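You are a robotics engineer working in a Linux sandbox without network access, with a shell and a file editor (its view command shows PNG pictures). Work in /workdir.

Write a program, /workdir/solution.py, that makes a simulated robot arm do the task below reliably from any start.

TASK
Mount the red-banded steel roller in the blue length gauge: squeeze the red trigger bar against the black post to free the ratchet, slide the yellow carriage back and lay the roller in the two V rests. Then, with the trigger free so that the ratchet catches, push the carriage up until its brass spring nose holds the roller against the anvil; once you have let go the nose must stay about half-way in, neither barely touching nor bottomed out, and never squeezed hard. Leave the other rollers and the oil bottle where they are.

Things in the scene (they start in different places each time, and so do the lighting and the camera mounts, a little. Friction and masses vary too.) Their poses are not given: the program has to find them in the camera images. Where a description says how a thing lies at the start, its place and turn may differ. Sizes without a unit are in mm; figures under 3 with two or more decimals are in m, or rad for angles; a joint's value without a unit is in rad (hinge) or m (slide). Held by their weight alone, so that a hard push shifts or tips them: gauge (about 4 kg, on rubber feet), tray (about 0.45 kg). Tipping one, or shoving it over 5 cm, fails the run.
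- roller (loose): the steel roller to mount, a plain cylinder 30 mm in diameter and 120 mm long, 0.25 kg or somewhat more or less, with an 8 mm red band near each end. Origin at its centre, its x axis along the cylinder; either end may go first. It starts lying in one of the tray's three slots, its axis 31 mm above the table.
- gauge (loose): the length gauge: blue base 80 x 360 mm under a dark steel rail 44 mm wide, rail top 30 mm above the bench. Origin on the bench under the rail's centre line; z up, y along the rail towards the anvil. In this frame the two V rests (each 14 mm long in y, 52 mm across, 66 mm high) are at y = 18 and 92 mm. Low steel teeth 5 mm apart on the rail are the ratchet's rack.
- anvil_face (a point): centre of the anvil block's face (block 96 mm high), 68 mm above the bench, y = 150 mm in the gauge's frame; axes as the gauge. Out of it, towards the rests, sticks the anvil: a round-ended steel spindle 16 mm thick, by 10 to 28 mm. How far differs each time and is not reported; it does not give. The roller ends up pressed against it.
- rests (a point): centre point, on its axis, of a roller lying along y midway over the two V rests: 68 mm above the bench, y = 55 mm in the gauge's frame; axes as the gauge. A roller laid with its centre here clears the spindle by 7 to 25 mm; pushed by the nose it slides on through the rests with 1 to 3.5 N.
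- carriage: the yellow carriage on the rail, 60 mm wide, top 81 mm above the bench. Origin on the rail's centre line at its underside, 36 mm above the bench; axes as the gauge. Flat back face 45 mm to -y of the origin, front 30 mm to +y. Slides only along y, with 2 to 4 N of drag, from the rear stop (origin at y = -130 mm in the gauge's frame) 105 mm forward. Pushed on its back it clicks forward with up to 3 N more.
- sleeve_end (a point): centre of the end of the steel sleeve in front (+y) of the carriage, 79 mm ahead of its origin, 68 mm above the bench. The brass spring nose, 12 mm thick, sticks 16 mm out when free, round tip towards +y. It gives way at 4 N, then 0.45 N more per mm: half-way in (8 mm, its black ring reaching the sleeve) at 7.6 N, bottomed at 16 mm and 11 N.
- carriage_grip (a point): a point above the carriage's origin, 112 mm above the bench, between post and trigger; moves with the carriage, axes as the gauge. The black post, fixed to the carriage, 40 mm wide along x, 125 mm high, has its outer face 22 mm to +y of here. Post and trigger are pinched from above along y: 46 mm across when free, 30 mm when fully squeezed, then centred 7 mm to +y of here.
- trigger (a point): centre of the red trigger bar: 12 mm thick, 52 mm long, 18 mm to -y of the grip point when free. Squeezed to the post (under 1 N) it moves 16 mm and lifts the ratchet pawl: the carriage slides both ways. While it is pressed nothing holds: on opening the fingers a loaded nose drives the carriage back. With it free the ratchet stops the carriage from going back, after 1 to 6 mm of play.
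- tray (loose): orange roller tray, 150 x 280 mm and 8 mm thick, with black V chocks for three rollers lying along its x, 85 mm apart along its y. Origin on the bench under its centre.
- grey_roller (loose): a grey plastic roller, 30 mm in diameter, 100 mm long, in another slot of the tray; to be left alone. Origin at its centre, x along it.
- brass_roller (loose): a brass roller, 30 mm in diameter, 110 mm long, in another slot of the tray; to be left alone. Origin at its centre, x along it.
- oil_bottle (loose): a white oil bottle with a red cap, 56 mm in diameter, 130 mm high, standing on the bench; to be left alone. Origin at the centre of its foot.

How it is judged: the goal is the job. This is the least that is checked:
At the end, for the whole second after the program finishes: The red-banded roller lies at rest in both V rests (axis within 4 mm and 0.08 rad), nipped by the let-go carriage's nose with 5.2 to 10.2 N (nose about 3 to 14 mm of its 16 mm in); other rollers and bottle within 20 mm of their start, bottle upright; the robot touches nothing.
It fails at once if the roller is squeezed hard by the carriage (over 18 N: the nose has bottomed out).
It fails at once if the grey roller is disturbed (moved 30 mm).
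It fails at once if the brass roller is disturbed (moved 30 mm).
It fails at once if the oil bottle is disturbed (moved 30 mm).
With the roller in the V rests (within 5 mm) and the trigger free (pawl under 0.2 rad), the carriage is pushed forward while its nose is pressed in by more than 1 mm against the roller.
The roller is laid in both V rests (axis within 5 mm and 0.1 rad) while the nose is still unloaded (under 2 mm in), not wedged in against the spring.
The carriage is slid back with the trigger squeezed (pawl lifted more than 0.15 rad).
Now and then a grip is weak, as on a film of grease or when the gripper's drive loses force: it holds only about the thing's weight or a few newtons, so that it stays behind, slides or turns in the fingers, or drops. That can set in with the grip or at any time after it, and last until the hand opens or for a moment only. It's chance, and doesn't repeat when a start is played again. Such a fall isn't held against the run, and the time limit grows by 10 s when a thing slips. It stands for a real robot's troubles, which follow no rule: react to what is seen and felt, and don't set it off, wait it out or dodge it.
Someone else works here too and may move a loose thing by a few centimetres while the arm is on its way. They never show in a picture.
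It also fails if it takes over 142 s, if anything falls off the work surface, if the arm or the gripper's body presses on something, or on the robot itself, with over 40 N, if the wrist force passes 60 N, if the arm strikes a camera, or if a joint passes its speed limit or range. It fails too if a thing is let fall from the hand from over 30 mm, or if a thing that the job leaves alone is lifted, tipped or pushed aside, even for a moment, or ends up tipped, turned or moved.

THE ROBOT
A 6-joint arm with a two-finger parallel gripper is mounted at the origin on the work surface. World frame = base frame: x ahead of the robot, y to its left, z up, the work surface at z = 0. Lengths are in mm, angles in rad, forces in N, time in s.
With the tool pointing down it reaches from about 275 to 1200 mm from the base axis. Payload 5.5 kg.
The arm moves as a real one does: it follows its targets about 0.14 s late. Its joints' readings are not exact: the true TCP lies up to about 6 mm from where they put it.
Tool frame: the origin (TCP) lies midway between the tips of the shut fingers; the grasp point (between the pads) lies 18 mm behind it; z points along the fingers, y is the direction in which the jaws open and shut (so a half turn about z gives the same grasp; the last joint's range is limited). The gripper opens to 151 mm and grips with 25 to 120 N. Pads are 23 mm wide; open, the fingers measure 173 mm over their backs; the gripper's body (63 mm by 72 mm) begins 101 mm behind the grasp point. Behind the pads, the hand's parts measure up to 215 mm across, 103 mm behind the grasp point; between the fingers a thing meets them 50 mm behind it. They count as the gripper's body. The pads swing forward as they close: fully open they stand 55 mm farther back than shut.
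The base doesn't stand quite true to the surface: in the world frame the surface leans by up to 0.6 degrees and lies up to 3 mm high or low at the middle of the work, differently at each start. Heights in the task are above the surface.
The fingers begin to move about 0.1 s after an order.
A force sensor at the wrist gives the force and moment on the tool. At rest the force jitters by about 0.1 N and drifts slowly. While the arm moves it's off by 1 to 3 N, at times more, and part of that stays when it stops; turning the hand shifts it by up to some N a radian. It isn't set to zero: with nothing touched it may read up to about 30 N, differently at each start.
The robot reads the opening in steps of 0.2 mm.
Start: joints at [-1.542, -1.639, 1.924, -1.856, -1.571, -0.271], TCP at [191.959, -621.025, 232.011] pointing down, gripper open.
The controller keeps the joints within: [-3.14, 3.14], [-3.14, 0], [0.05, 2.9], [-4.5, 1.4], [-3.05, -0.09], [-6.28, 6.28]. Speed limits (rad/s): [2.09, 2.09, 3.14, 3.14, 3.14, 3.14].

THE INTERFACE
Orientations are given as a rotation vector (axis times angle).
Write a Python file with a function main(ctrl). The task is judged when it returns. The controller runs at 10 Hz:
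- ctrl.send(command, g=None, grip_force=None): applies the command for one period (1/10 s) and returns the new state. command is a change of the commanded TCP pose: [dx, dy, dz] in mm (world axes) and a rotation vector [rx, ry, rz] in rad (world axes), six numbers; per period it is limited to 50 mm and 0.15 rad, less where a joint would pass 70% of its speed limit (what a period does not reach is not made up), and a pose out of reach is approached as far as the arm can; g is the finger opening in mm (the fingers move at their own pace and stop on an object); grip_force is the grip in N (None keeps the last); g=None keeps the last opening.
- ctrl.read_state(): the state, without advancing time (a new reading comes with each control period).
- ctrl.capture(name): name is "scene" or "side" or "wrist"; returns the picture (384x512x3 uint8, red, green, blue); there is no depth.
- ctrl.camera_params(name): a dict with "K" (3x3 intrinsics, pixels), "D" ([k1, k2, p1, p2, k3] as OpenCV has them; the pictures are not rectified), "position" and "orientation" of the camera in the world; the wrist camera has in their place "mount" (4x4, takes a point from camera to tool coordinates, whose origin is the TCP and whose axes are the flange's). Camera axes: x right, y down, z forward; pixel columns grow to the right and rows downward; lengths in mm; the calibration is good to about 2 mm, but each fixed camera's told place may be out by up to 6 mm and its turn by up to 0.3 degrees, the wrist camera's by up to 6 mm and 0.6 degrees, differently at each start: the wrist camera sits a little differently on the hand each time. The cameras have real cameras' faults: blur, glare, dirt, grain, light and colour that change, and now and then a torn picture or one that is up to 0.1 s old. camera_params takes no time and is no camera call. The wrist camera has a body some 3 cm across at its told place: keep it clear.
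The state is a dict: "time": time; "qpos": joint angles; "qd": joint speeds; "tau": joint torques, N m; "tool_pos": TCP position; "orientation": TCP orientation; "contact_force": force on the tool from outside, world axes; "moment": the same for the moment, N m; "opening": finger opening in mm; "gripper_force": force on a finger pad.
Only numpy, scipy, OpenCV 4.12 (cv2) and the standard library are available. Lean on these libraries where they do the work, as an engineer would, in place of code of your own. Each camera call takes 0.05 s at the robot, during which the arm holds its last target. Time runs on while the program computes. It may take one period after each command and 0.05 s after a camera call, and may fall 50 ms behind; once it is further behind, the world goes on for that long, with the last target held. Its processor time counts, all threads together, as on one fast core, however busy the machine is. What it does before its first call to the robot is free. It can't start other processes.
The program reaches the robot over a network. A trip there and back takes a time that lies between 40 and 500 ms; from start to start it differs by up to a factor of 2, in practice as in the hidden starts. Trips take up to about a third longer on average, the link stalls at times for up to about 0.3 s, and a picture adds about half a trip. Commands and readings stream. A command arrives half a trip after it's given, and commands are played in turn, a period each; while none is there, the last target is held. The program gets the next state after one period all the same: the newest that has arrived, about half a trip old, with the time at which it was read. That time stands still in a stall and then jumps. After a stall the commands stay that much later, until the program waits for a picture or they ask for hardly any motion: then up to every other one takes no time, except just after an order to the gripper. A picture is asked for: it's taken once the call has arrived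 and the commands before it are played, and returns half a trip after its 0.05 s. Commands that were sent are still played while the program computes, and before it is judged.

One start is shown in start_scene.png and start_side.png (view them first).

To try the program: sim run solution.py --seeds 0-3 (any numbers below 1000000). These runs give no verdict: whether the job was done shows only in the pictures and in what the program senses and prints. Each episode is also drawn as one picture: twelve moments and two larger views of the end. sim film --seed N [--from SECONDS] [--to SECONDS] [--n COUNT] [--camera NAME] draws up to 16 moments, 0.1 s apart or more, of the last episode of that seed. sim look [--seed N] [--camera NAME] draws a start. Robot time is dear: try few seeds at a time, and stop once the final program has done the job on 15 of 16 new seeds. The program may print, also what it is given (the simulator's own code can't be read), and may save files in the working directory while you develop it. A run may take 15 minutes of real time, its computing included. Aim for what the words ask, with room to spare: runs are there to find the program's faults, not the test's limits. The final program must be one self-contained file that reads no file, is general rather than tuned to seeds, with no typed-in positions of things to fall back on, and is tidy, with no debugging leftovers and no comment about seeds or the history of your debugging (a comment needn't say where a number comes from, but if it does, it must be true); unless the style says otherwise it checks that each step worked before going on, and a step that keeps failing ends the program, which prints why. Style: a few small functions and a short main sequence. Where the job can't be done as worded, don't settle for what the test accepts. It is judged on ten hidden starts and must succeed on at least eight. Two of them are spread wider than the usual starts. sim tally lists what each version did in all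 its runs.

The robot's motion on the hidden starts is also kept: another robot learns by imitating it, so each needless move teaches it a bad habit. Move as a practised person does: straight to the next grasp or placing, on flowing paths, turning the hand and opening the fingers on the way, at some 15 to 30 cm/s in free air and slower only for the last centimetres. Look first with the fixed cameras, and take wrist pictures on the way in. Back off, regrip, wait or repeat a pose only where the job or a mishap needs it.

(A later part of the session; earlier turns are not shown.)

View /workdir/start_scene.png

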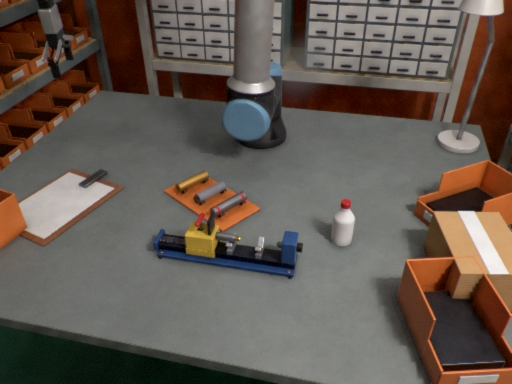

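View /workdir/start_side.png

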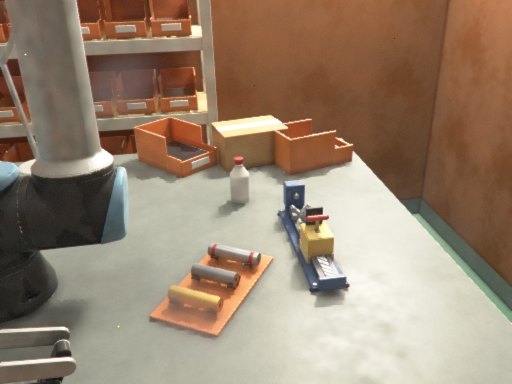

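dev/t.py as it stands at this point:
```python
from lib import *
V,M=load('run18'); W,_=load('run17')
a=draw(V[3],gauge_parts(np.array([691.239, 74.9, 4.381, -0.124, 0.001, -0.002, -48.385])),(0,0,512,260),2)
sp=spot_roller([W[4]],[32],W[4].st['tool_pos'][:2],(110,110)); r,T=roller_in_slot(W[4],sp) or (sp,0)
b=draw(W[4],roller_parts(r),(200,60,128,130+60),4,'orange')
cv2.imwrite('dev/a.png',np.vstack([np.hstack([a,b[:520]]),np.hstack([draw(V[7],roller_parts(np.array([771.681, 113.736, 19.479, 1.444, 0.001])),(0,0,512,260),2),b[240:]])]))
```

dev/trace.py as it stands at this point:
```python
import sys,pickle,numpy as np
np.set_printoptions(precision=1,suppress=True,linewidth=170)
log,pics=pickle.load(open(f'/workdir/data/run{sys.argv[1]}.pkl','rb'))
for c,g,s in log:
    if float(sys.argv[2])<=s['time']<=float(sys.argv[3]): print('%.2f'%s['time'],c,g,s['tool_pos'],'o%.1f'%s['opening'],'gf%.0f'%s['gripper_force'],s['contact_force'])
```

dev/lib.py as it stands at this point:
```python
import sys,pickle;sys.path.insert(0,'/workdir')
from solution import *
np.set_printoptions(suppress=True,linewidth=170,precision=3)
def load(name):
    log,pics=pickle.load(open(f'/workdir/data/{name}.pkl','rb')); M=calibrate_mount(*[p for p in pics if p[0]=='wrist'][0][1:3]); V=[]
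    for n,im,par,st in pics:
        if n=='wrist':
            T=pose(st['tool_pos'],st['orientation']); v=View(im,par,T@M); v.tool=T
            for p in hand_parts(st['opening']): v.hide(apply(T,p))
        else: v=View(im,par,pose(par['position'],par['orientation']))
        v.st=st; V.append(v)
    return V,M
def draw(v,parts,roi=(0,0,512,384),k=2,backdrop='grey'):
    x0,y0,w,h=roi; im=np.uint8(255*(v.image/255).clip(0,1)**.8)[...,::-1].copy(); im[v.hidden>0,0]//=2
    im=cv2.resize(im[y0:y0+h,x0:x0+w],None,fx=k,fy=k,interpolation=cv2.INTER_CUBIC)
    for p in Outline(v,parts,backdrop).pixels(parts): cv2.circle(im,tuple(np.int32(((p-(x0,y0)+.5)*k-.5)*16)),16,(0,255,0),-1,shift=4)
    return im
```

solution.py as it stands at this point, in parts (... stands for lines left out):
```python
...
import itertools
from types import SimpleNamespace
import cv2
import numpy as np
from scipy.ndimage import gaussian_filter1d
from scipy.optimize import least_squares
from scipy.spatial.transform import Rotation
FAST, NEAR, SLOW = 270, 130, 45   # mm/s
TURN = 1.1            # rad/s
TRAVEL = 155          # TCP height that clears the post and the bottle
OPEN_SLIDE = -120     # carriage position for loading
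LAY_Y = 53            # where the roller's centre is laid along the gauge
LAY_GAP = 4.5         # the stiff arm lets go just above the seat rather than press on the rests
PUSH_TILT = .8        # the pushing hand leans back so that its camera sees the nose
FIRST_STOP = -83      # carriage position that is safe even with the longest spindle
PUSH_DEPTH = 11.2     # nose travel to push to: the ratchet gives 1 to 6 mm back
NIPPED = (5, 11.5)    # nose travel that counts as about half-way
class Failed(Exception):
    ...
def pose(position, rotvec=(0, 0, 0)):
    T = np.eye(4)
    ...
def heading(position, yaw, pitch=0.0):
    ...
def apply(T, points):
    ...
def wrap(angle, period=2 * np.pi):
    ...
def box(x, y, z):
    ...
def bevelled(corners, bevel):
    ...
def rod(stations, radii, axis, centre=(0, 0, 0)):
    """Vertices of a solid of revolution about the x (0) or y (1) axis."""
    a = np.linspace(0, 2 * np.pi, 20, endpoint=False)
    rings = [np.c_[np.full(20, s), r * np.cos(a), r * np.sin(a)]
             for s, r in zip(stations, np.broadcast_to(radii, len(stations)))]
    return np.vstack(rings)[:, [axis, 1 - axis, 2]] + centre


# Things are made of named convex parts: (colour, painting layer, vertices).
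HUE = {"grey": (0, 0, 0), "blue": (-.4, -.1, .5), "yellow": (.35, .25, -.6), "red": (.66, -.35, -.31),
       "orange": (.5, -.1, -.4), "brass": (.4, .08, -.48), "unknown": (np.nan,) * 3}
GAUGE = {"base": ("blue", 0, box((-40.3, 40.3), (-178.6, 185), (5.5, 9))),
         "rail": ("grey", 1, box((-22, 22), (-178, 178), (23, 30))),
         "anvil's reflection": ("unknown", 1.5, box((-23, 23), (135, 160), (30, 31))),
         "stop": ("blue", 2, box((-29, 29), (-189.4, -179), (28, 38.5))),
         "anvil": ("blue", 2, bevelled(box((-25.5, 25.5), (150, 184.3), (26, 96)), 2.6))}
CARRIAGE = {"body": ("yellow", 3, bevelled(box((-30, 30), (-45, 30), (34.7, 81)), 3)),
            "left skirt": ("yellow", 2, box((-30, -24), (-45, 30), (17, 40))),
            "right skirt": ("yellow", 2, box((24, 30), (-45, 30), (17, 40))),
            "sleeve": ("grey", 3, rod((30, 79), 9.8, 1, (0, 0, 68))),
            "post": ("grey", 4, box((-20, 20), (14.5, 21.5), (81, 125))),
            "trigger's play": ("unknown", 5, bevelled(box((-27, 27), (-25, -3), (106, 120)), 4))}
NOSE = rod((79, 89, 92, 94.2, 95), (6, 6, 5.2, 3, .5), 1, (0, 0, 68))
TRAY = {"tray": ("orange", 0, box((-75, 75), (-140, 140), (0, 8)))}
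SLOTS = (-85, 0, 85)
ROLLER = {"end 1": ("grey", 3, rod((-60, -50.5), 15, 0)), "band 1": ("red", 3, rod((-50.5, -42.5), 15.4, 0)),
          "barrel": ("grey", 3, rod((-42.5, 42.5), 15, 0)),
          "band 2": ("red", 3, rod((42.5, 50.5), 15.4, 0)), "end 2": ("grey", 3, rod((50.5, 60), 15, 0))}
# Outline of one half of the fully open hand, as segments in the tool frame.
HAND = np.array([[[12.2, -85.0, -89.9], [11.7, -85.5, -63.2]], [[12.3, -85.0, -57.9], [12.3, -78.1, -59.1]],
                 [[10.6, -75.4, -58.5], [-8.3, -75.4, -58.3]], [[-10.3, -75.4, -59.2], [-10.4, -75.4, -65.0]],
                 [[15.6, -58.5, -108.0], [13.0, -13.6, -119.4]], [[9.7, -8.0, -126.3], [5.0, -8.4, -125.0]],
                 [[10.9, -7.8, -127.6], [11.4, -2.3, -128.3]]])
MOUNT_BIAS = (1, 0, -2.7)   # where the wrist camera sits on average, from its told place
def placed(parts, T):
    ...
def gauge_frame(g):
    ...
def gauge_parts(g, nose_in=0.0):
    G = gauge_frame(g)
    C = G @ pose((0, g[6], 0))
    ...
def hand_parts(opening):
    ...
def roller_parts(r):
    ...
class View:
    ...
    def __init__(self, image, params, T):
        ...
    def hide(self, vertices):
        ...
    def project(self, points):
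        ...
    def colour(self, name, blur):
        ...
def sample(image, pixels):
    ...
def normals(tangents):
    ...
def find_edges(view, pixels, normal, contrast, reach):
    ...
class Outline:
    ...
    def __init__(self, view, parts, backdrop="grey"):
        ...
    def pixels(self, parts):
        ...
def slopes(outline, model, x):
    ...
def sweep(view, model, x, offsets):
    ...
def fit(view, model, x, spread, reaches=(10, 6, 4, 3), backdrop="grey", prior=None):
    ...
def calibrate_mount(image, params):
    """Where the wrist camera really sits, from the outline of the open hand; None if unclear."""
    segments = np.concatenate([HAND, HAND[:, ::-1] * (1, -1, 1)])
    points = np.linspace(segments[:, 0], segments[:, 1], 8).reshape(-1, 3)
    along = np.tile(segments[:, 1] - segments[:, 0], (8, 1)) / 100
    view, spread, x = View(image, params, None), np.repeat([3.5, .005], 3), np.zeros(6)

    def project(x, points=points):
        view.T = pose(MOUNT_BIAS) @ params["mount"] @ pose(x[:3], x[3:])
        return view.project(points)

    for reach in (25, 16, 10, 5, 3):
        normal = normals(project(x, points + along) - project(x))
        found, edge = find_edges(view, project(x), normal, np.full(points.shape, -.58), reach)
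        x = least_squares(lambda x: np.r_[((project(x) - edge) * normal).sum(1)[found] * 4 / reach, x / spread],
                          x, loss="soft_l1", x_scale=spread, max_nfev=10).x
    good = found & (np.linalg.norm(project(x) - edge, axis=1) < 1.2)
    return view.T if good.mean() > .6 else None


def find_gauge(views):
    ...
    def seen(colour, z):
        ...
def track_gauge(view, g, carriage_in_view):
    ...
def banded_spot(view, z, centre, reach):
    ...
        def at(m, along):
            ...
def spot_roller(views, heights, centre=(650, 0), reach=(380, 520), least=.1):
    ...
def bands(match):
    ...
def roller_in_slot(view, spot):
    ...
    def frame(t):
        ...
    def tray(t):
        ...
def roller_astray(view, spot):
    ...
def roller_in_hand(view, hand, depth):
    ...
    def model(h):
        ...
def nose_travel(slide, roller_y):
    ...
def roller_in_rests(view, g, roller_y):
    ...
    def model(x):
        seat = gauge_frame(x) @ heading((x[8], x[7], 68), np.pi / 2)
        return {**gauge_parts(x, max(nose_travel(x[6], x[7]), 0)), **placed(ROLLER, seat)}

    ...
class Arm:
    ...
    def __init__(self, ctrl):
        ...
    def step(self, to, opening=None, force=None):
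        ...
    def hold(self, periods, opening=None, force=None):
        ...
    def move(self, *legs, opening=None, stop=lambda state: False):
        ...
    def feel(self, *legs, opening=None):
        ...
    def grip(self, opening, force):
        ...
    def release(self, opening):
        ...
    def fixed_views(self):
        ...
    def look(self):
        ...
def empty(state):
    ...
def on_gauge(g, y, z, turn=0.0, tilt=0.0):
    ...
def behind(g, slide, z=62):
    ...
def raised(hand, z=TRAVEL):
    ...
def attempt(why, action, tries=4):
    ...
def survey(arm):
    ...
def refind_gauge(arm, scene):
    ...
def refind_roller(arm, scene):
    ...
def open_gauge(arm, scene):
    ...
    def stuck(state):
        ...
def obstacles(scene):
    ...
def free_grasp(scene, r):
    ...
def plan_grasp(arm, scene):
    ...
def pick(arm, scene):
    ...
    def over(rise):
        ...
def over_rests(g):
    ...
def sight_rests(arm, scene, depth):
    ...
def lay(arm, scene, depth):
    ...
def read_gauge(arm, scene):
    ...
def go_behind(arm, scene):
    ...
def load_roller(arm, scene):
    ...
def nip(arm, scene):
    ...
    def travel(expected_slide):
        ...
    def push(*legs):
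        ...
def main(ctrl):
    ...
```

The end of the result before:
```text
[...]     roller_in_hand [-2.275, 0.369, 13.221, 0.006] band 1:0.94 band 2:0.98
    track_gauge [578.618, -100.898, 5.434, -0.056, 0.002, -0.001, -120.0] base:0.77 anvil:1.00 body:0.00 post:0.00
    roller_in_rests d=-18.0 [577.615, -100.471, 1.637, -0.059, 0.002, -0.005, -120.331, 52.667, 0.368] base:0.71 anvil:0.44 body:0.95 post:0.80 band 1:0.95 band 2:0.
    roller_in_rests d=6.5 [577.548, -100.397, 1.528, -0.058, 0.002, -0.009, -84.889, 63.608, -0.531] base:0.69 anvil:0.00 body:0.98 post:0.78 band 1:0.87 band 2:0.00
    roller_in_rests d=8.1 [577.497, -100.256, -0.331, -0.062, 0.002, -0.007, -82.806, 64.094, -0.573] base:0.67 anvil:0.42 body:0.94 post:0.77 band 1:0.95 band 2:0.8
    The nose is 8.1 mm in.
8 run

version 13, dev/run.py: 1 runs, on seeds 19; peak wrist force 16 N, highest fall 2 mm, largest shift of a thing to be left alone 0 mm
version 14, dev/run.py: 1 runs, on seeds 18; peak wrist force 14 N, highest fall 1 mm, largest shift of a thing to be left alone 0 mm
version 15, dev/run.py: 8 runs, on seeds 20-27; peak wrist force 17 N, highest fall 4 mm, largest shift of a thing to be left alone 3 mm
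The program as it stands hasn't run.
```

```bash
cd /workdir; cat > dev/t.py <<'E'
from lib import *
V,M=load('run24')
def P(x): return {**gauge_parts(np.array(x[:7]),max(nose_travel(x[6],x[7]),0)),**placed(ROLLER,gauge_frame(np.array(x))@heading((x[8],x[7],68),np.pi/2))}
a=[draw(V[5],gauge_parts(np.array([677.442,-58.244,2.802,-0.007,0.002,0,-120.0])),(205,0,130,210),4),
draw(V[9],P([676.421, -57.39, 2.045, 0.005, -0.0, 0.0, -63.888, 79.305, 0.199]),(205,0,130,210),4),
draw(V[10],P([676.332, -56.992, 1.802, -0.001, -0.001, -0.001, -72.787, 78.136, -0.219]),(205,0,130,210),4)]
cv2.imwrite('dev/a.png',np.hstack(a))
E
python3 dev/t.py; python3 dev/trace.py 24 29.5 33.5 | cut -c1-110 | awk 'NR%2'
```

View /workdir/dev/a.png

```text
29.54 [ 675.9 -193.9  123.8] None [ 676.3 -175.7   65. ] o0.0 gf4 [ -1.5 -10.5   6.7]
29.75 [ 675.9 -198.7  153.9] None [ 676.1 -178.2   65.6] o-0.0 gf2 [ 0.3 -6.7 -2.2]
29.88 [ 675.9 -199.4  157.6] None [ 675.8 -181.9   71.5] o-0.0 gf0 [ 0.7 -1.9  0.8]
30.15 [ 675.9 -199.4  157.6] None [ 676.1 -193.1  118.6] o0.0 gf0 [ 1.  -3.4  2.8]
31.14 [ 675.9 -198.1  138.8] 0 [ 675.9 -199.4  157.6] o0.0 gf0 [ 0.3 -2.3  2.1]
31.34 [ 676.  -194.3   95.9] 0 [ 675.9 -199.4  157.7] o0.0 gf0 [ 0.6 -2.3  2.2]
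31.45 [ 676.1 -188.2   69.3] 0 [ 675.9 -199.4  157.6] o-0.0 gf0 [ 0.2 -2.3  2.3]
31.66 [ 676.1 -183.4   63.9] 0 [ 676.2 -198.9  147.5] o-0.0 gf0 [-0.5 -2.6  3.2]
31.87 [ 676.1 -182.7   63.9] None [ 676.3 -196.   111. ] o0.0 gf0 [ 0.8 -2.4  1.7]
32.13 [ 676.1 -182.7   63.9] None [ 675.9 -188.2   71.5] o0.0 gf0 [-0.3 -2.2  1.1]
33.08 [ 676.1 -181.1   63.9] 0 [ 676.1 -182.7   63.9] o0.0 gf0 [ 0.2 -2.4  2.4]
33.27 [ 676.1 -178.    63.9] 0 [ 676.1 -182.7   63.9] o-0.0 gf0 [ 0.4 -2.4  2.4]
33.48 [ 676.1 -176.9   63.9] 0 [ 676.1 -182.6   63.9] o0.0 gf0 [ 0.2 -2.5  2.6]
```

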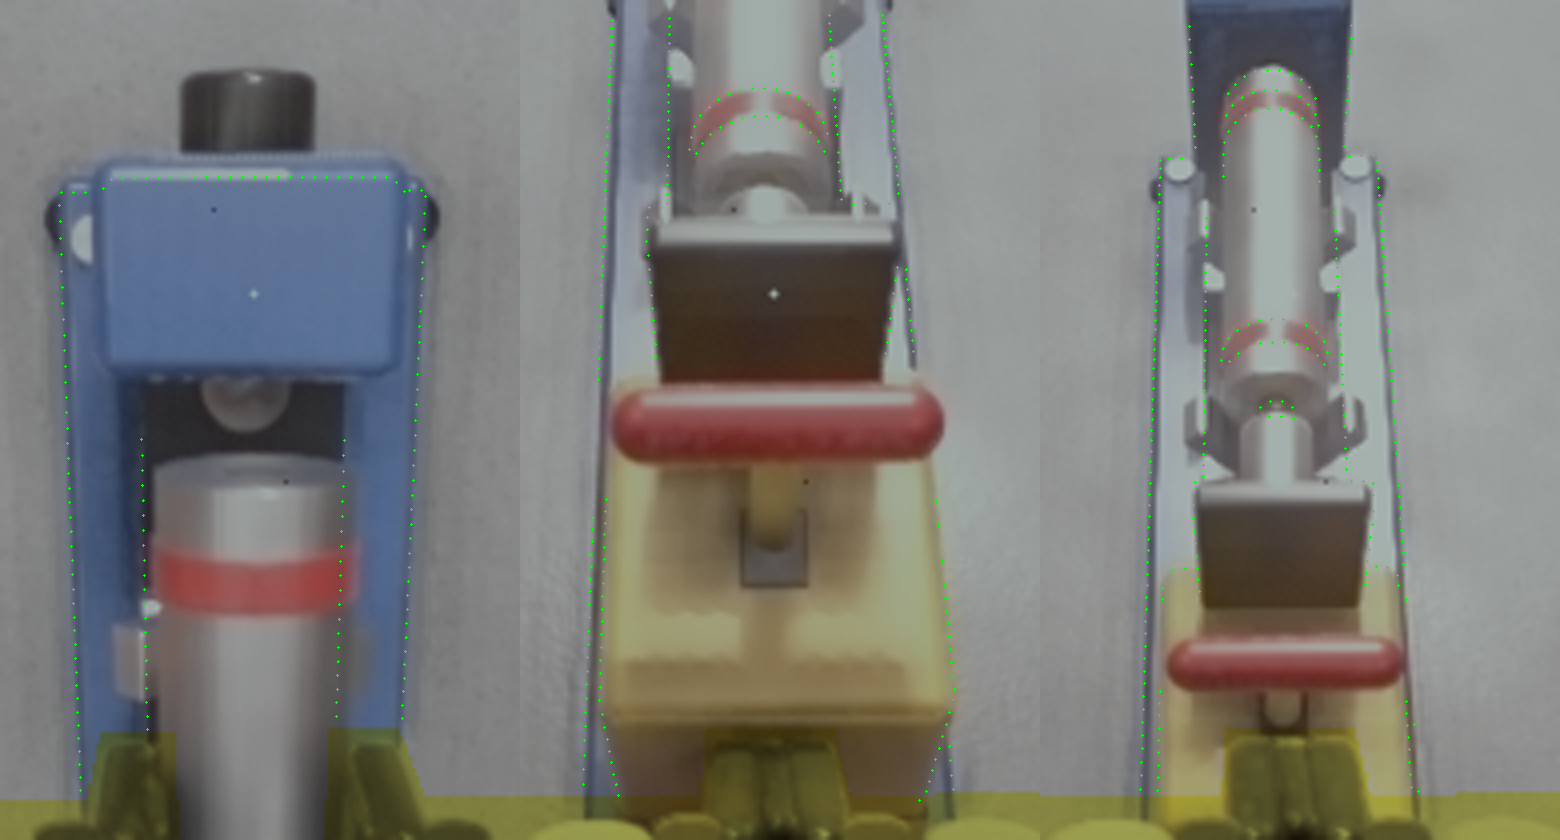

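```bash
cd /workdir; python3 - <<'E'
s=open('solution.py').read()
s=s.replace('''"unknown": (np.nan,) * 3}''','''"black": (-.5, -.5, -.5), "unknown": (np.nan,) * 3}''')
s=s.replace('''NOSE = rod(''','''POST_BACK = {"post's back": ("black", 4.5, box((-19, 19), (14.5, 14.6), (100, 124.5)))}   # darker than its top
NOSE = rod(''')
s=s.replace('''        seat = gauge_frame(x) @ heading((x[8], x[7], 68), np.pi / 2)
        return {**gauge_parts(x, max(nose_travel(x[6], x[7]), 0)), **placed(ROLLER, seat)}''','''        G = gauge_frame(x)
        return {**gauge_parts(x, max(nose_travel(x[6], x[7]), 0)), **placed(POST_BACK, G @ pose((0, x[6], 0))),
                **placed(ROLLER, G @ heading((x[8], x[7], 68), np.pi / 2))}''')
open('solution.py','w').write(s)
E
cat > dev/t.py <<'E'
from lib import *
import solution as S
PB=dict(S.POST_BACK); last={}
_f=S.fit
def f(*a,**k):
    x,m=_f(*a,**k); last.update(m); return x,m
S.fit=f
for s in list(range(0,28)):
    if s in (1,18,19): continue
    V,M=load(f'run{s}'); W=[v for v in V if hasattr(v,'tool')][1:]; F=[v for v in V if not hasattr(v,'tool')]
    g=track_gauge(W[0],find_gauge(F[:2]),True); G=gauge_frame(g); T=[v for v in W if v.tool[2,2]>-.9]
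    for pb in ({},PB):
        S.POST_BACK=pb; ry=53; out=''; gg=g.copy()
        for k,v in enumerate(T):
            p=apply(np.linalg.inv(G),v.tool[:3,3]); sl=p[1]+53+(0 if p[2]<100 else 20 if k==0 else 21.5); gg[6]=sl; ry=max(ry,sl+145) if k else 53
            r=roller_in_rests(v,gg,ry)
            if r is None: out+=' None'; continue
            gg,ry=r; out+=' | %s d=%5.1f y=%4.1f ds=%4.1f %.1f'%('C' if p[2]<100 else 'H',nose_travel(gg[6],ry),ry,gg[6]-sl,last.get("post's back",0))
        if not pb and W[-1].tool[2,2]<-.9:
            r=roller_in_rests(W[-1],gg,ry); out+='  TRUTH %.1f'%nose_travel(r[0][6],r[1]) if r else ''
        print('%2d'%s,out[36:] if 0 else out)
E
OMP_NUM_THREADS=1 python3 dev/t.py | cut -c1-200
```

```text
 0  | H d=-19.2 y=55.6 ds= 5.6 0.0 | C d=  6.8 y=61.5 ds= 1.7 0.0 | H d=  8.8 y=61.1 ds= 1.4 0.0  TRUTH 10.2
 0  | H d=-18.8 y=55.1 ds= 5.7 0.7 | C d=  7.2 y=61.0 ds= 1.5 0.6 | H d=  9.9 y=60.8 ds= 2.1 0.6
 2  | H d=-20.3 y=55.8 ds= 4.9 0.6 | C d=  3.3 y=65.1 ds= 1.0 0.6 | H d=  8.9 y=65.1 ds= 0.9 0.6  TRUTH 10.4
 2  | H d=-17.1 y=54.0 ds= 6.2 0.5 | C d=  6.8 y=62.6 ds= 2.0 0.4 | H d= 12.9 y=63.1 ds= 3.0 0.4
 3  | H d=-19.9 y=54.3 ds= 3.9 0.4 | C d=  3.1 y=65.1 ds= 1.7 0.4 | H d=  5.9 y=66.1 ds=-0.0 0.4  TRUTH 6.5
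 3  | H d=-19.3 y=54.0 ds= 4.1 0.7 | C d=  3.3 y=64.7 ds= 1.5 0.7 | H d=  6.2 y=65.7 ds=-0.2 0.7
 4  | H d=-19.8 y=54.0 ds= 1.9 0.7 | C d= -1.3 y=71.5 ds= 1.4 0.7 | C d=  6.6 y=74.5 ds= 1.4 0.7 | H d=  8.3 y=74.0 ds= 0.2 0.7  TRUTH 8.9
 4  | H d=-19.6 y=53.8 ds= 1.9 0.6 | C d= -1.1 y=71.3 ds= 1.4 0.7 | C d=  6.6 y=74.4 ds= 1.3 0.8 | H d=  8.6 y=73.9 ds= 0.5 0.7
 5  | H d=-18.2 y=53.0 ds= 3.0 0.7 | C d=  7.0 y=62.5 ds= 1.1 0.7 | H d=  7.7 y=61.8 ds=-0.7 0.7  TRUTH 8.5
 5  | H d=-16.7 y=52.0 ds= 3.4 0.8 | C d=  8.3 y=61.0 ds= 1.0 0.7 | H d=  9.0 y=60.6 ds=-0.6 0.7
 6  | H d=-20.9 y=54.9 ds= 1.3 0.7 | C d=  7.0 y=63.0 ds= 0.5 0.7 | H d=  8.4 y=63.2 ds=-0.5 0.7  TRUTH 8.4
 6  | H d=-20.9 y=54.9 ds= 1.3 1.0 | C d=  7.2 y=62.6 ds= 0.3 0.9 | H d=  8.5 y=63.1 ds=-0.4 0.8
 7  | H d=-22.8 y=57.6 ds= 2.9 0.8 | C d=  7.2 y=62.9 ds= 1.0 0.8 | H d=  9.2 y=62.0 ds=-0.3 0.8  TRUTH 8.7
 7  | H d=-21.9 y=56.8 ds= 3.0 0.6 | C d=  7.1 y=62.8 ds= 0.8 0.7 | H d=  8.8 y=62.6 ds=-0.1 0.6
 8  | H d=-23.9 y=57.6 ds=-0.7 0.6 | C d= -1.2 y=72.3 ds= 0.1 0.6 | C d=  8.1 y=73.7 ds= 0.0 0.6 | H d=  9.0 y=73.3 ds= 0.1 0.6  TRUTH 9.3
 8  | H d=-23.8 y=57.5 ds=-0.6 0.6 | C d= -1.1 y=72.1 ds=-0.1 0.7 | C d=  8.2 y=73.4 ds=-0.3 0.7 | H d=  9.2 y=73.2 ds= 0.1 0.6
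 9  | H d=-23.3 y=57.5 ds= 0.4 0.6 | C d=  1.4 y=69.2 ds= 0.0 0.6 | C d= 11.2 y=68.7 ds=-0.3 0.6 | H d=  7.7 y=68.5 ds=-2.0 0.6  TRUTH 7.2
 9  | H d=-20.9 y=56.1 ds= 1.5 0.6 | C d=  2.7 y=67.9 ds= 0.1 0.6 | C d= 12.4 y=67.6 ds=-0.2 0.5 | H d=  8.3 y=67.4 ds=-2.5 0.6
10  | H d=-17.2 y=52.0 ds= 2.6 0.6 | C d=  2.2 y=68.5 ds= 2.0 0.6 | C d= 10.9 y=68.5 ds= 1.6 0.6 | H d=  8.2 y=68.2 ds= 0.8 0.6
10  | H d=-16.7 y=51.4 ds= 2.5 0.7 | C d=  2.6 y=67.5 ds= 1.4 0.7 | C d= 11.1 y=68.0 ds= 1.3 0.7 | H d=  8.4 y=67.8 ds= 0.6 0.6
11  | H d=-19.0 y=52.7 ds= 0.2 0.6 | C d=  6.1 y=64.2 ds= 0.4 0.6 | H d=  7.9 y=64.6 ds=-0.3 0.6
11  | H d=-18.8 y=52.6 ds= 0.3 0.7 | C d=  5.9 y=64.4 ds= 0.3 0.6 | H d=  7.8 y=64.8 ds=-0.3 0.6
12  | H d=-20.1 y=53.8 ds=-1.4 0.6 | C d=  6.3 y=63.5 ds=-0.3 0.6 | H d=  8.6 y=63.8 ds=-0.2 0.6
12  | H d=-20.0 y=53.7 ds=-1.3 0.6 | C d=  6.2 y=63.4 ds=-0.5 0.6 | H d=  8.9 y=63.8 ds= 0.1 0.7
13  | H d=-18.6 y=53.8 ds= 2.0 0.7 | C d=  2.1 y=68.8 ds= 1.3 0.7 | H d=  8.1 y=68.7 ds= 1.1 0.7
13  | H d=-18.5 y=53.6 ds= 1.9 0.6 | C d=  2.4 y=68.4 ds= 1.1 0.6 | H d=  8.8 y=68.1 ds= 1.3 0.6
14  | H d=-20.2 y=52.7 ds=-2.0 0.6 | C d=  6.5 y=64.5 ds= 0.5 0.6 | H d=  8.5 y=64.4 ds=-0.1 0.6
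14  | H d=-19.9 y=52.5 ds=-1.9 0.8 | C d=  6.2 y=64.4 ds= 0.2 0.6 | H d=  9.4 y=64.3 ds= 0.7 0.7
15  | H d=-17.5 y=52.9 ds= 2.7 0.7 | C d=  1.7 y=68.9 ds= 1.8 0.7 | C d= 10.8 y=69.3 ds= 1.7 0.7 | H d=  7.7 y=69.0 ds= 1.2 0.7
15  | H d=-17.5 y=52.9 ds= 2.7 0.6 | C d=  1.6 y=68.8 ds= 1.7 0.7 | C d= 10.6 y=69.0 ds= 1.3 0.7 | H d=  7.9 y=69.1 ds= 1.5 0.6
16  | H d=-20.1 y=52.8 ds=-2.4 0.6 | C d= -0.7 y=71.4 ds=-0.9 0.6 | C d=  8.6 y=72.8 ds=-0.9 0.6 | H d=  9.7 y=72.7 ds= 0.0 0.6
16  | H d=-19.9 y=52.9 ds=-2.1 0.6 | C d= -0.7 y=71.3 ds=-1.0 0.6 | C d=  8.4 y=72.5 ds=-1.4 0.6 | H d=  9.6 y=72.8 ds=-0.0 0.6
17  | H d=-19.1 y=56.8 ds= 3.0 0.6 | C d= -2.9 y=76.3 ds= 2.5 0.6 | C d=  7.9 y=76.5 ds= 2.7 0.6 | H d=  6.2 y=74.9 ds=-1.4 0.6
17  | H d=-19.5 y=57.1 ds= 2.8 0.6 | C d= -0.8 y=75.1 ds= 3.3 0.5 | C d=  9.6 y=75.1 ds= 3.0 0.5 | H d=  9.0 y=74.3 ds= 0.8 0.5
Traceback (most recent call last):
  File "/workdir/dev/t.py", line 10, in <module>
    V,M=load(f'run{s}'); W=[v for v in V if hasattr(v,'tool')][1:]; F=[v for v in V if not hasattr(v,'tool')]
        ~~~~^^^^^^^^^^^
  File "/workdir/dev/lib.py", line 8, in load
    T=pose(st['tool_pos'],st['orientation']); v=View(im,par,T@M); v.tool=T
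                                                            ~^~
ValueError: matmul: Input operand 1 does not have enough dimensions (has 0, gufunc core with signature (n?,k),(k,m?)->(n?,m?) requires 1)
```

```bash
cd /workdir; sed -i "s/M=calibrate_mount(\*\[p for p in pics if p\[0\]=='wrist'\]\[0\]\[1:3\])/M=next(m for m in (calibrate_mount(*p[1:3]) for p in pics if p[0]=='wrist') if m is not None)/" dev/lib.py; sed -i 's/list(range(0,28))/list(range(20,28))/; s/W=\[v for v in V if hasattr(v,.tool.)\]\[1:\]/W=[v for v in V if hasattr(v,"tool") and v.st["opening"]<140]/' dev/t.py; OMP_NUM_THREADS=1 python3 dev/t.py | cut -c1-230; cat > dev/t2.py <<'E'
from lib import *
V,M=load('run2'); g=track_gauge(V[3],find_gauge(V[1:3]),True); ims=[]
for i,sl in ((7,-84),(8,-79)):
    g[6]=sl; gg,ry=roller_in_rests(V[i],g,65); G=gauge_frame(gg)
    ims.append(draw(V[i],{**gauge_parts(gg,5),**placed(POST_BACK,G@pose((0,gg[6],0))),**placed(ROLLER,G@heading((0,ry,68),np.pi/2))},(215,0 if i==7 else 40,102,154),5))
im=pickle.load(open('data/run20.pkl','rb'))[1][0][1][...,::-1]; im2=pickle.load(open('data/run20.pkl','rb'))[1][1][1][...,::-1]
cv2.imwrite('dev/a.png',np.hstack(ims+[cv2.copyMakeBorder(np.vstack([im,im2]),0,2,0,0,0)]))
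E
python3 dev/t2.py
```

View /workdir/dev/a.png

```text
20  | H d=-19.2 y=51.3 ds=-4.5 0.0 | C d= -0.8 y=71.7 ds=-2.4 0.0 | C d=  8.5 y=73.4 ds=-1.9 0.0 | H d=  8.1 y=73.8 ds=-1.8 0.0
20  | H d=-19.3 y=51.3 ds=-4.5 0.7 | C d= -0.8 y=71.7 ds=-2.4 0.8 | C d=  7.8 y=73.4 ds=-2.7 0.8 | H d=  8.3 y=73.9 ds=-1.5 0.6
21  | H d=-17.2 y=48.5 ds=-1.8 0.6 | C d=  2.4 y=66.9 ds= 0.2 0.6 | H d=  8.5 y=66.2 ds=-0.3 0.6
21  | H d=-16.5 y=48.0 ds=-1.6 0.7 | C d=  3.9 y=65.6 ds= 0.5 0.8 | H d= 10.1 y=65.3 ds= 0.5 0.7
22  | H d=-18.7 y=52.9 ds=-0.1 0.7 | C d=  1.5 y=69.5 ds= 0.2 0.7 | C d= 10.8 y=69.4 ds= 0.0 0.7 | H d=  6.9 y=69.4 ds=-1.8 0.7
22  | H d=-18.1 y=52.2 ds=-0.3 0.7 | C d=  2.4 y=68.3 ds=-0.1 0.7 | C d= 10.1 y=68.5 ds=-1.5 0.6 | H d=  7.7 y=68.1 ds=-2.2 0.7
23  | H d=-19.1 y=51.0 ds=-3.6 0.7 | C d= -0.4 y=72.2 ds=-0.4 0.7 | C d=  7.3 y=75.5 ds= 0.0 0.7 | H d=  7.1 y=75.3 ds=-1.4 0.7
23  | H d=-18.9 y=50.9 ds=-3.5 0.6 | C d= -0.5 y=71.8 ds=-0.9 0.7 | C d=  7.4 y=75.4 ds=-0.1 0.7 | H d=  7.8 y=74.8 ds=-1.1 0.6
24  | H d=-10.7 y=45.6 ds= 7.5 0.6 | C d=  0.8 y=65.4 ds= 1.2 0.6 | C d=  2.2 y=73.7 ds= 1.3 0.6 | C d= 11.0 y=73.4 ds= 1.2 0.6 | H d=  3.8 y=74.1 ds=-3.2 0.6 | C d=  5.3 y=74.1 ds= 3.3 0.6 | H d=  4.0 y=74.6 ds=-0.1 0.6 | C d=  4
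24  | H d=-10.4 y=45.4 ds= 7.6 0.7 | C d=  0.7 y=65.0 ds= 0.8 0.6 | C d=  2.2 y=73.5 ds= 1.2 0.6 | C d= 10.6 y=73.4 ds= 0.7 0.6 | H d=  5.6 y=73.2 ds=-2.3 0.6 | C d=  5.4 y=73.4 ds= 2.8 0.5 | H d=  5.6 y=74.1 ds= 1.1 0.6 | C d=  5
25  | H d=-17.2 y=50.8 ds=-1.4 0.6 | C d=  0.2 y=72.6 ds= 1.5 0.6 | C d=  3.2 y=79.8 ds= 1.1 0.6 | H d=  4.1 y=79.0 ds=-3.7 0.6 | C d=  4.5 y=80.8 ds= 3.1 0.6 | H d=  3.5 y=79.0 ds=-1.4 0.6 | C d=  4.8 y=80.2 ds= 2.7 0.6 | H d=  3
25  | H d=-16.9 y=50.7 ds=-1.3 0.8 | C d= -0.8 y=71.6 ds=-0.5 0.7 | C d=  2.7 y=79.0 ds=-0.2 0.7 | H d=  4.4 y=78.0 ds=-4.4 0.6 | C d=  4.4 y=79.8 ds= 2.0 0.7 | H d=  4.1 y=78.1 ds=-1.7 0.6 | C d=  4.4 y=79.3 ds= 1.5 0.7 | H d=  4
26  | H d=-20.0 y=52.9 ds=-2.1 0.6 | C d= -1.4 y=74.4 ds= 1.2 0.6 | C d=  5.6 y=77.8 ds= 1.0 0.6 | H d=  5.6 y=77.8 ds=-1.4 0.6
26  | H d=-19.6 y=52.7 ds=-1.9 0.6 | C d= -1.4 y=73.8 ds= 0.7 0.7 | C d=  6.1 y=77.2 ds= 0.9 0.6 | H d=  6.0 y=77.1 ds=-1.7 0.7
27  | H d=-18.0 y=52.4 ds= 0.1 0.7 | C d=  6.5 y=63.5 ds=-0.5 0.7 | H d=  7.9 y=64.1 ds=-0.9 0.7
27  | H d=-17.0 y=51.2 ds=-0.1 0.7 | C d=  6.8 y=63.0 ds=-0.7 0.7 | H d=  8.6 y=63.4 ds=-0.9 0.7
```

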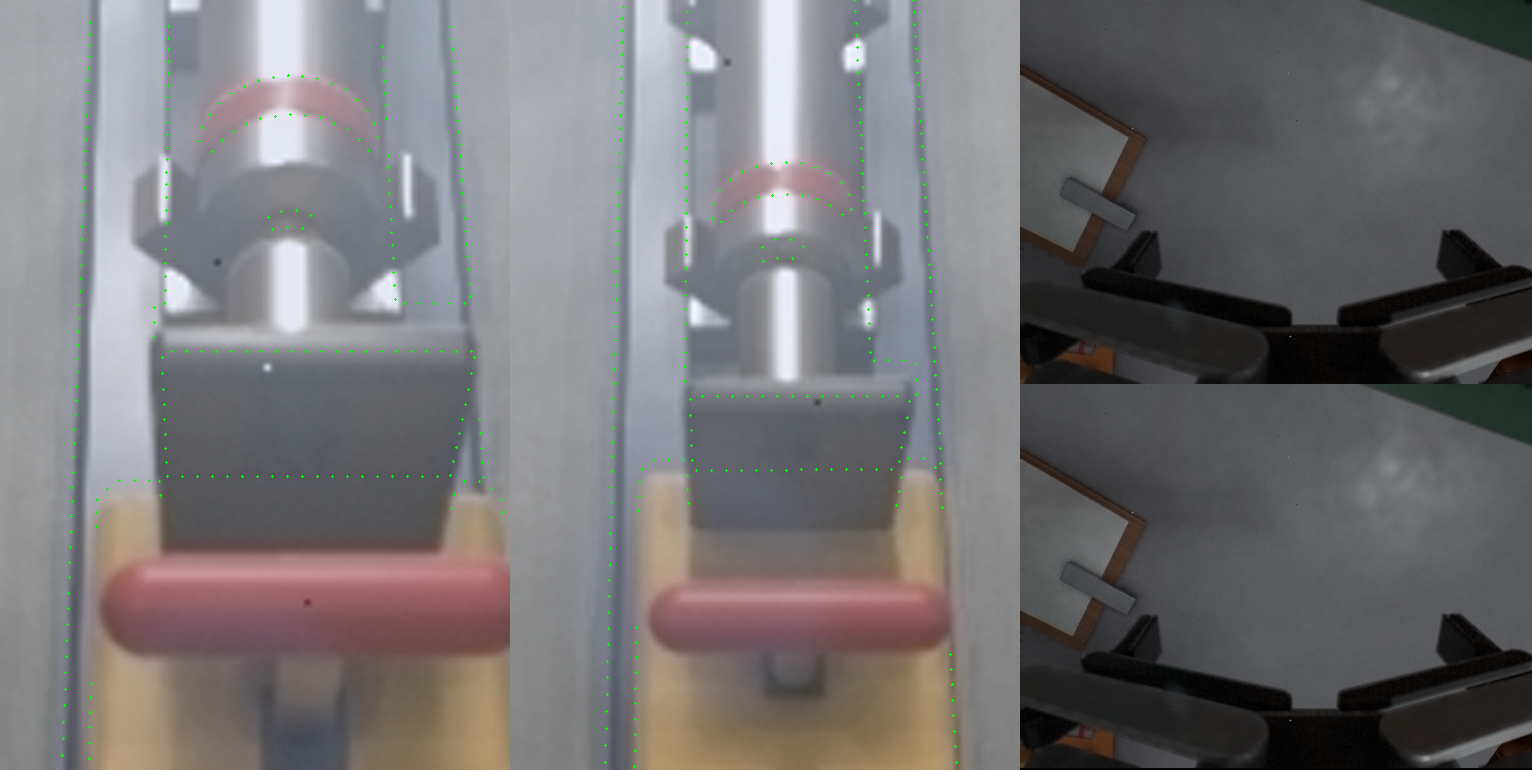

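```bash
cd /workdir; python3 - <<'E'
s=open('solution.py').read()
s=s.replace('"black": (-.5, -.5, -.5)','"bright": (.5, .5, .5)')
a=s.index('POST_BACK = '); b=s.index('NOSE = rod(')
s=s[:a]+'''SLEEVE_END = {"sleeve's end": ("bright", 3.5, rod((40, 79), 9.8, 1, (0, 0, 68)))}   # against the roller's face
'''+s[b:]
s=s.replace("POST_BACK","SLEEVE_END")
open('solution.py','w').write(s)
E
sed -i 's/POST_BACK/SLEEVE_END/g; s/post.s back/sleeve'"'"'s end/; s/list(range(20,28))/list(range(0,28))/' dev/t.py; OMP_NUM_THREADS=1 python3 dev/t.py | sed 's/ ds=....//g' | cut -c1-230; cat > dev/t2.py <<'E'
from lib import *
import solution as S, inspect
src=inspect.getsource(S.calibrate_mount).replace("return view.T if good.mean() > .6 else None","return x,good.mean(),found.mean()"); exec(src,S.__dict__)
for s in range(28):
    pics=pickle.load(open(f'data/run{s}.pkl','rb'))[1]
    for p in pics[:2]:
        if p[0]=='wrist': x,a,b=S.calibrate_mount(p[1],p[2]); print(s,x,round(a,2),round(b,2))
E
python3 dev/t2.py
```

```text
 0  | H d=-19.2 y=55.6 0.0 | C d=  6.8 y=61.5 0.0 | H d=  8.8 y=61.1 0.0  TRUTH 10.2
 0  | H d=-19.2 y=55.8 1.0 | C d=  7.1 y=61.5 0.9 | H d=  9.5 y=61.3 0.8
 2  | H d=-20.3 y=55.8 0.8 | C d=  3.3 y=65.1 0.8 | H d=  8.9 y=65.1 0.8  TRUTH 10.4
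 2  | H d=-22.2 y=56.0 0.2 | C d=  3.5 y=65.1 0.7 | H d=  9.3 y=65.0 0.8
 3  | H d=-19.9 y=54.3 0.8 | C d=  3.1 y=65.1 0.8 | H d=  5.9 y=66.1 0.8  TRUTH 6.5
 3  | H d=-20.0 y=54.3 1.0 | C d=  3.1 y=65.1 1.0 | H d=  6.1 y=66.1 0.9
 4  | H d=-19.8 y=54.0 0.9 | C d= -1.3 y=71.5 0.9 | C d=  6.6 y=74.5 0.9 | H d=  8.3 y=74.0 0.9  TRUTH 8.9
 4  | H d=-19.8 y=54.0 1.0 | C d= -1.1 y=71.5 0.8 | C d=  7.0 y=74.2 1.0 | H d=  8.6 y=73.9 0.9
 5  | H d=-18.2 y=53.0 0.9 | C d=  7.0 y=62.5 0.9 | H d=  7.7 y=61.8 0.9  TRUTH 8.5
 5  | H d=-18.0 y=52.8 0.5 | C d=  7.2 y=62.3 1.0 | H d=  8.0 y=61.5 0.8
 6  | H d=-20.9 y=54.9 0.8 | C d=  7.0 y=63.0 0.8 | H d=  8.4 y=63.2 0.8  TRUTH 8.4
 6  | H d=-21.1 y=55.2 1.0 | C d=  7.0 y=63.2 1.0 | H d=  8.5 y=63.0 0.9
 7  | H d=-22.8 y=57.6 0.9 | C d=  7.2 y=62.9 0.9 | H d=  9.2 y=62.0 0.9  TRUTH 8.7
 7  | H d=-22.3 y=57.2 0.9 | C d=  7.4 y=62.9 0.9 | H d=  8.4 y=62.8 0.9
 8  | H d=-23.9 y=57.6 0.9 | C d= -1.2 y=72.3 0.9 | C d=  8.1 y=73.7 0.9 | H d=  9.0 y=73.3 0.9  TRUTH 9.3
 8  | H d=-23.9 y=57.6 1.0 | C d= -0.9 y=72.2 0.9 | C d=  8.6 y=73.3 1.0 | H d=  9.7 y=72.9 1.0
 9  | H d=-23.3 y=57.5 1.0 | C d=  1.4 y=69.2 1.0 | C d= 11.2 y=68.7 1.0 | H d=  7.7 y=68.5 1.0  TRUTH 7.2
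 9  | H d=-23.1 y=57.2 0.7 | C d=  2.1 y=68.8 1.0 | C d= 11.3 y=68.9 1.0 | H d=  8.0 y=68.6 0.9
10  | H d=-17.2 y=52.0 0.9 | C d=  2.2 y=68.5 0.9 | C d= 10.9 y=68.5 0.9 | H d=  8.2 y=68.2 0.9
10  | H d=-17.1 y=51.8 0.9 | C d=  1.9 y=68.7 0.8 | C d= 10.9 y=68.6 0.8 | H d=  8.3 y=68.6 0.7
11  | H d=-19.0 y=52.7 0.7 | C d=  6.1 y=64.2 0.7 | H d=  7.9 y=64.6 0.7
11  | H d=-18.9 y=52.7 1.0 | C d=  6.4 y=64.1 0.9 | H d=  8.3 y=64.4 1.0
12  | H d=-20.1 y=53.8 1.0 | C d=  6.3 y=63.5 1.0 | H d=  8.6 y=63.8 1.0
12  | H d=-20.0 y=53.7 1.0 | C d=  6.6 y=63.4 1.0 | H d=  8.9 y=63.7 0.8
13  | H d=-18.6 y=53.8 0.8 | C d=  2.1 y=68.8 0.8 | H d=  8.1 y=68.7 0.8
13  | H d=-18.7 y=53.9 0.5 | C d=  2.3 y=68.9 0.9 | H d=  8.4 y=68.4 0.8
14  | H d=-20.2 y=52.7 0.8 | C d=  6.5 y=64.5 0.8 | H d=  8.5 y=64.4 0.8
14  | H d=-20.1 y=52.6 0.8 | C d=  6.7 y=64.4 0.9 | H d=  9.0 y=64.3 0.8
15  | H d=-17.5 y=52.9 0.8 | C d=  1.7 y=68.9 0.8 | C d= 10.8 y=69.3 0.8 | H d=  7.7 y=69.0 0.8
15  | H d=-17.7 y=53.1 1.0 | C d=  1.9 y=68.9 1.0 | C d= 11.2 y=69.1 1.0 | H d=  8.2 y=68.9 1.0
16  | H d=-20.1 y=52.8 1.0 | C d= -0.7 y=71.4 1.0 | C d=  8.6 y=72.8 1.0 | H d=  9.7 y=72.7 1.0
16  | H d=-20.3 y=53.1 0.9 | C d= -0.5 y=71.4 0.8 | C d=  9.0 y=72.5 1.0 | H d= 10.2 y=72.3 0.9
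17  | H d=-19.1 y=56.8 0.9 | C d= -2.9 y=76.3 0.9 | C d=  7.9 y=76.5 0.9 | H d=  6.2 y=74.9 0.9
17  | H d=-20.2 y=57.4 0.6 | C d= -2.5 y=76.1 0.6 | C d=  8.3 y=76.2 0.7 | H d=  7.4 y=74.6 0.6
20  | H d=-19.2 y=51.3 0.6 | C d= -0.8 y=71.7 0.6 | C d=  8.5 y=73.4 0.6 | H d=  8.1 y=73.8 0.6
20  | H d=-19.7 y=51.8 1.0 | C d= -0.5 y=71.7 0.9 | C d=  8.1 y=73.7 1.0 | H d=  8.5 y=73.6 1.0
21  | H d=-17.2 y=48.5 1.0 | C d=  2.4 y=66.9 1.0 | H d=  8.5 y=66.2 1.0
21  | H d=-17.0 y=48.3 1.0 | C d=  3.0 y=66.4 0.9 | H d=  9.7 y=66.1 1.0
22  | H d=-18.7 y=52.9 1.0 | C d=  1.5 y=69.5 1.0 | C d= 10.8 y=69.4 1.0 | H d=  6.9 y=69.4 1.0
22  | H d=-18.7 y=52.9 0.7 | C d=  1.5 y=69.8 1.0 | C d= 10.1 y=69.9 1.0 | H d=  7.1 y=69.6 0.8
23  | H d=-19.1 y=51.0 0.8 | C d= -0.4 y=72.2 0.8 | C d=  7.3 y=75.5 0.8 | H d=  7.1 y=75.3 0.8
23  | H d=-19.1 y=51.0 0.8 | C d= -0.4 y=72.2 1.0 | C d=  7.6 y=75.4 1.0 | H d=  7.5 y=75.1 0.9
24  | H d=-10.7 y=45.6 0.9 | C d=  0.8 y=65.4 0.9 | C d=  2.2 y=73.7 0.9 | C d= 11.0 y=73.4 0.9 | H d=  3.8 y=74.1 0.9 | C d=  5.3 y=74.1 0.9 | H d=  4.0 y=74.6 0.9 | C d=  4.7 y=75.4 0.9 | H d=  3.8 y=76.0 0.9
24  | H d=-10.6 y=45.5 0.3 | C d= -5.8 y=67.1 0.6 | C d= -4.6 y=77.0 0.6 | C d=  4.0 y=77.5 0.6 | H d= -0.6 y=77.0 0.6 | C d= -0.4 y=78.4 0.7 | H d=  4.1 y=77.1 0.7 | C d= -0.5 y=79.4 0.8 | H d=  4.0 y=77.5 0.7
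25  | H d=-17.2 y=50.8 0.7 | C d=  0.2 y=72.6 0.7 | C d=  3.2 y=79.8 0.7 | H d=  4.1 y=79.0 0.7 | C d=  4.5 y=80.8 0.7 | H d=  3.5 y=79.0 0.7 | C d=  4.8 y=80.2 0.7 | H d=  3.9 y=78.8 0.7
25  | H d=-16.9 y=50.8 0.9 | C d=  0.4 y=72.3 0.8 | C d=  3.2 y=79.8 0.9 | H d=  4.7 y=78.7 0.9 | C d=  4.9 y=80.4 0.8 | H d=  4.4 y=78.8 0.9 | C d=  5.0 y=79.9 0.9 | H d=  5.0 y=78.2 0.9
26  | H d=-20.0 y=52.9 0.9 | C d= -1.4 y=74.4 0.9 | C d=  5.6 y=77.8 0.9 | H d=  5.6 y=77.8 0.9
26  | H d=-19.6 y=52.6 1.0 | C d= -0.9 y=74.0 0.9 | C d=  6.7 y=77.2 0.9 | H d=  7.0 y=76.9 0.8
27  | H d=-18.0 y=52.4 0.8 | C d=  6.5 y=63.5 0.8 | H d=  7.9 y=64.1 0.8
27  | H d=-18.2 y=52.7 0.8 | C d=  6.9 y=63.5 1.0 | H d=  8.3 y=63.9 1.0
0 [-2.849 -3.504  0.305  0.005  0.003  0.005] 0.91 0.96
1 [ 3.56  -3.173 -0.378  0.    -0.001  0.003] 0.87 0.92
2 [-0.558 -4.277 -2.351  0.002 -0.009 -0.006] 0.92 0.94
3 [-0.511 -0.474  1.945  0.003 -0.002  0.001] 0.88 0.94
4 [-0.808  2.013 -4.513  0.002  0.001  0.005] 0.85 0.91
5 [-2.255  3.613 -1.681 -0.003 -0.001 -0.005] 0.88 0.92
6 [-2.486 -1.808  3.558  0.001  0.     0.002] 0.89 0.95
7 [ 2.006 -0.268  0.664  0.006 -0.007  0.005] 0.88 0.92
8 [ 1.204 -2.514 -0.078  0.    -0.002 -0.005] 0.88 0.93
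9 [-2.535 -2.141  1.246 -0.008 -0.005 -0.   ] 0.87 0.92
10 [ 2.783 -3.363 -4.145 -0.001  0.002  0.003] 0.88 0.93
11 [-1.081 -4.44  -3.735  0.001 -0.01  -0.004] 0.88 0.95
12 [-1.498  0.034  2.984  0.001  0.006 -0.001] 0.75 0.93
13 [-3.476 -1.593  2.319 -0.002 -0.005 -0.004] 0.94 0.98
14 [-2.914 -3.405 -0.124 -0.     0.003  0.   ] 0.91 0.95
15 [ 4.94   0.539  2.752  0.01  -0.002  0.001] 0.84 0.96
16 [-0.043 -4.19   1.384  0.002 -0.001 -0.003] 0.85 0.93
17 [ 0.155  1.909  4.359  0.001 -0.002 -0.007] 0.88 0.94
18 [-2.128 -4.814  2.298  0.     0.002 -0.006] 0.89 0.96
19 [ 2.093 -3.163 -0.982 -0.007 -0.    -0.007] 0.9 0.97
20 [-1.459  0.196  1.638  0.009  0.003  0.003] 0.6 0.91
20 [-2.117  0.243  1.727  0.009  0.006  0.003] 0.79 0.93
21 [-0.001  0.68   1.629 -0.001 -0.008 -0.   ] 0.88 0.9
22 [-0.76  -2.605 -2.733 -0.003 -0.005  0.004] 0.91 0.92
23 [-1.538 -2.44   3.412  0.007 -0.003 -0.004] 0.9 0.97
24 [ 5.93   3.711 -1.127 -0.003 -0.01   0.007] 0.82 0.92
25 [ 2.517 -3.594 -0.514 -0.002  0.002  0.005] 0.91 0.96
26 [-0.56  -4.89  -0.591  0.004  0.005 -0.006] 0.87 0.95
27 [-2.781 -0.156 -2.413 -0.002 -0.011  0.001] 0.89 0.92
```

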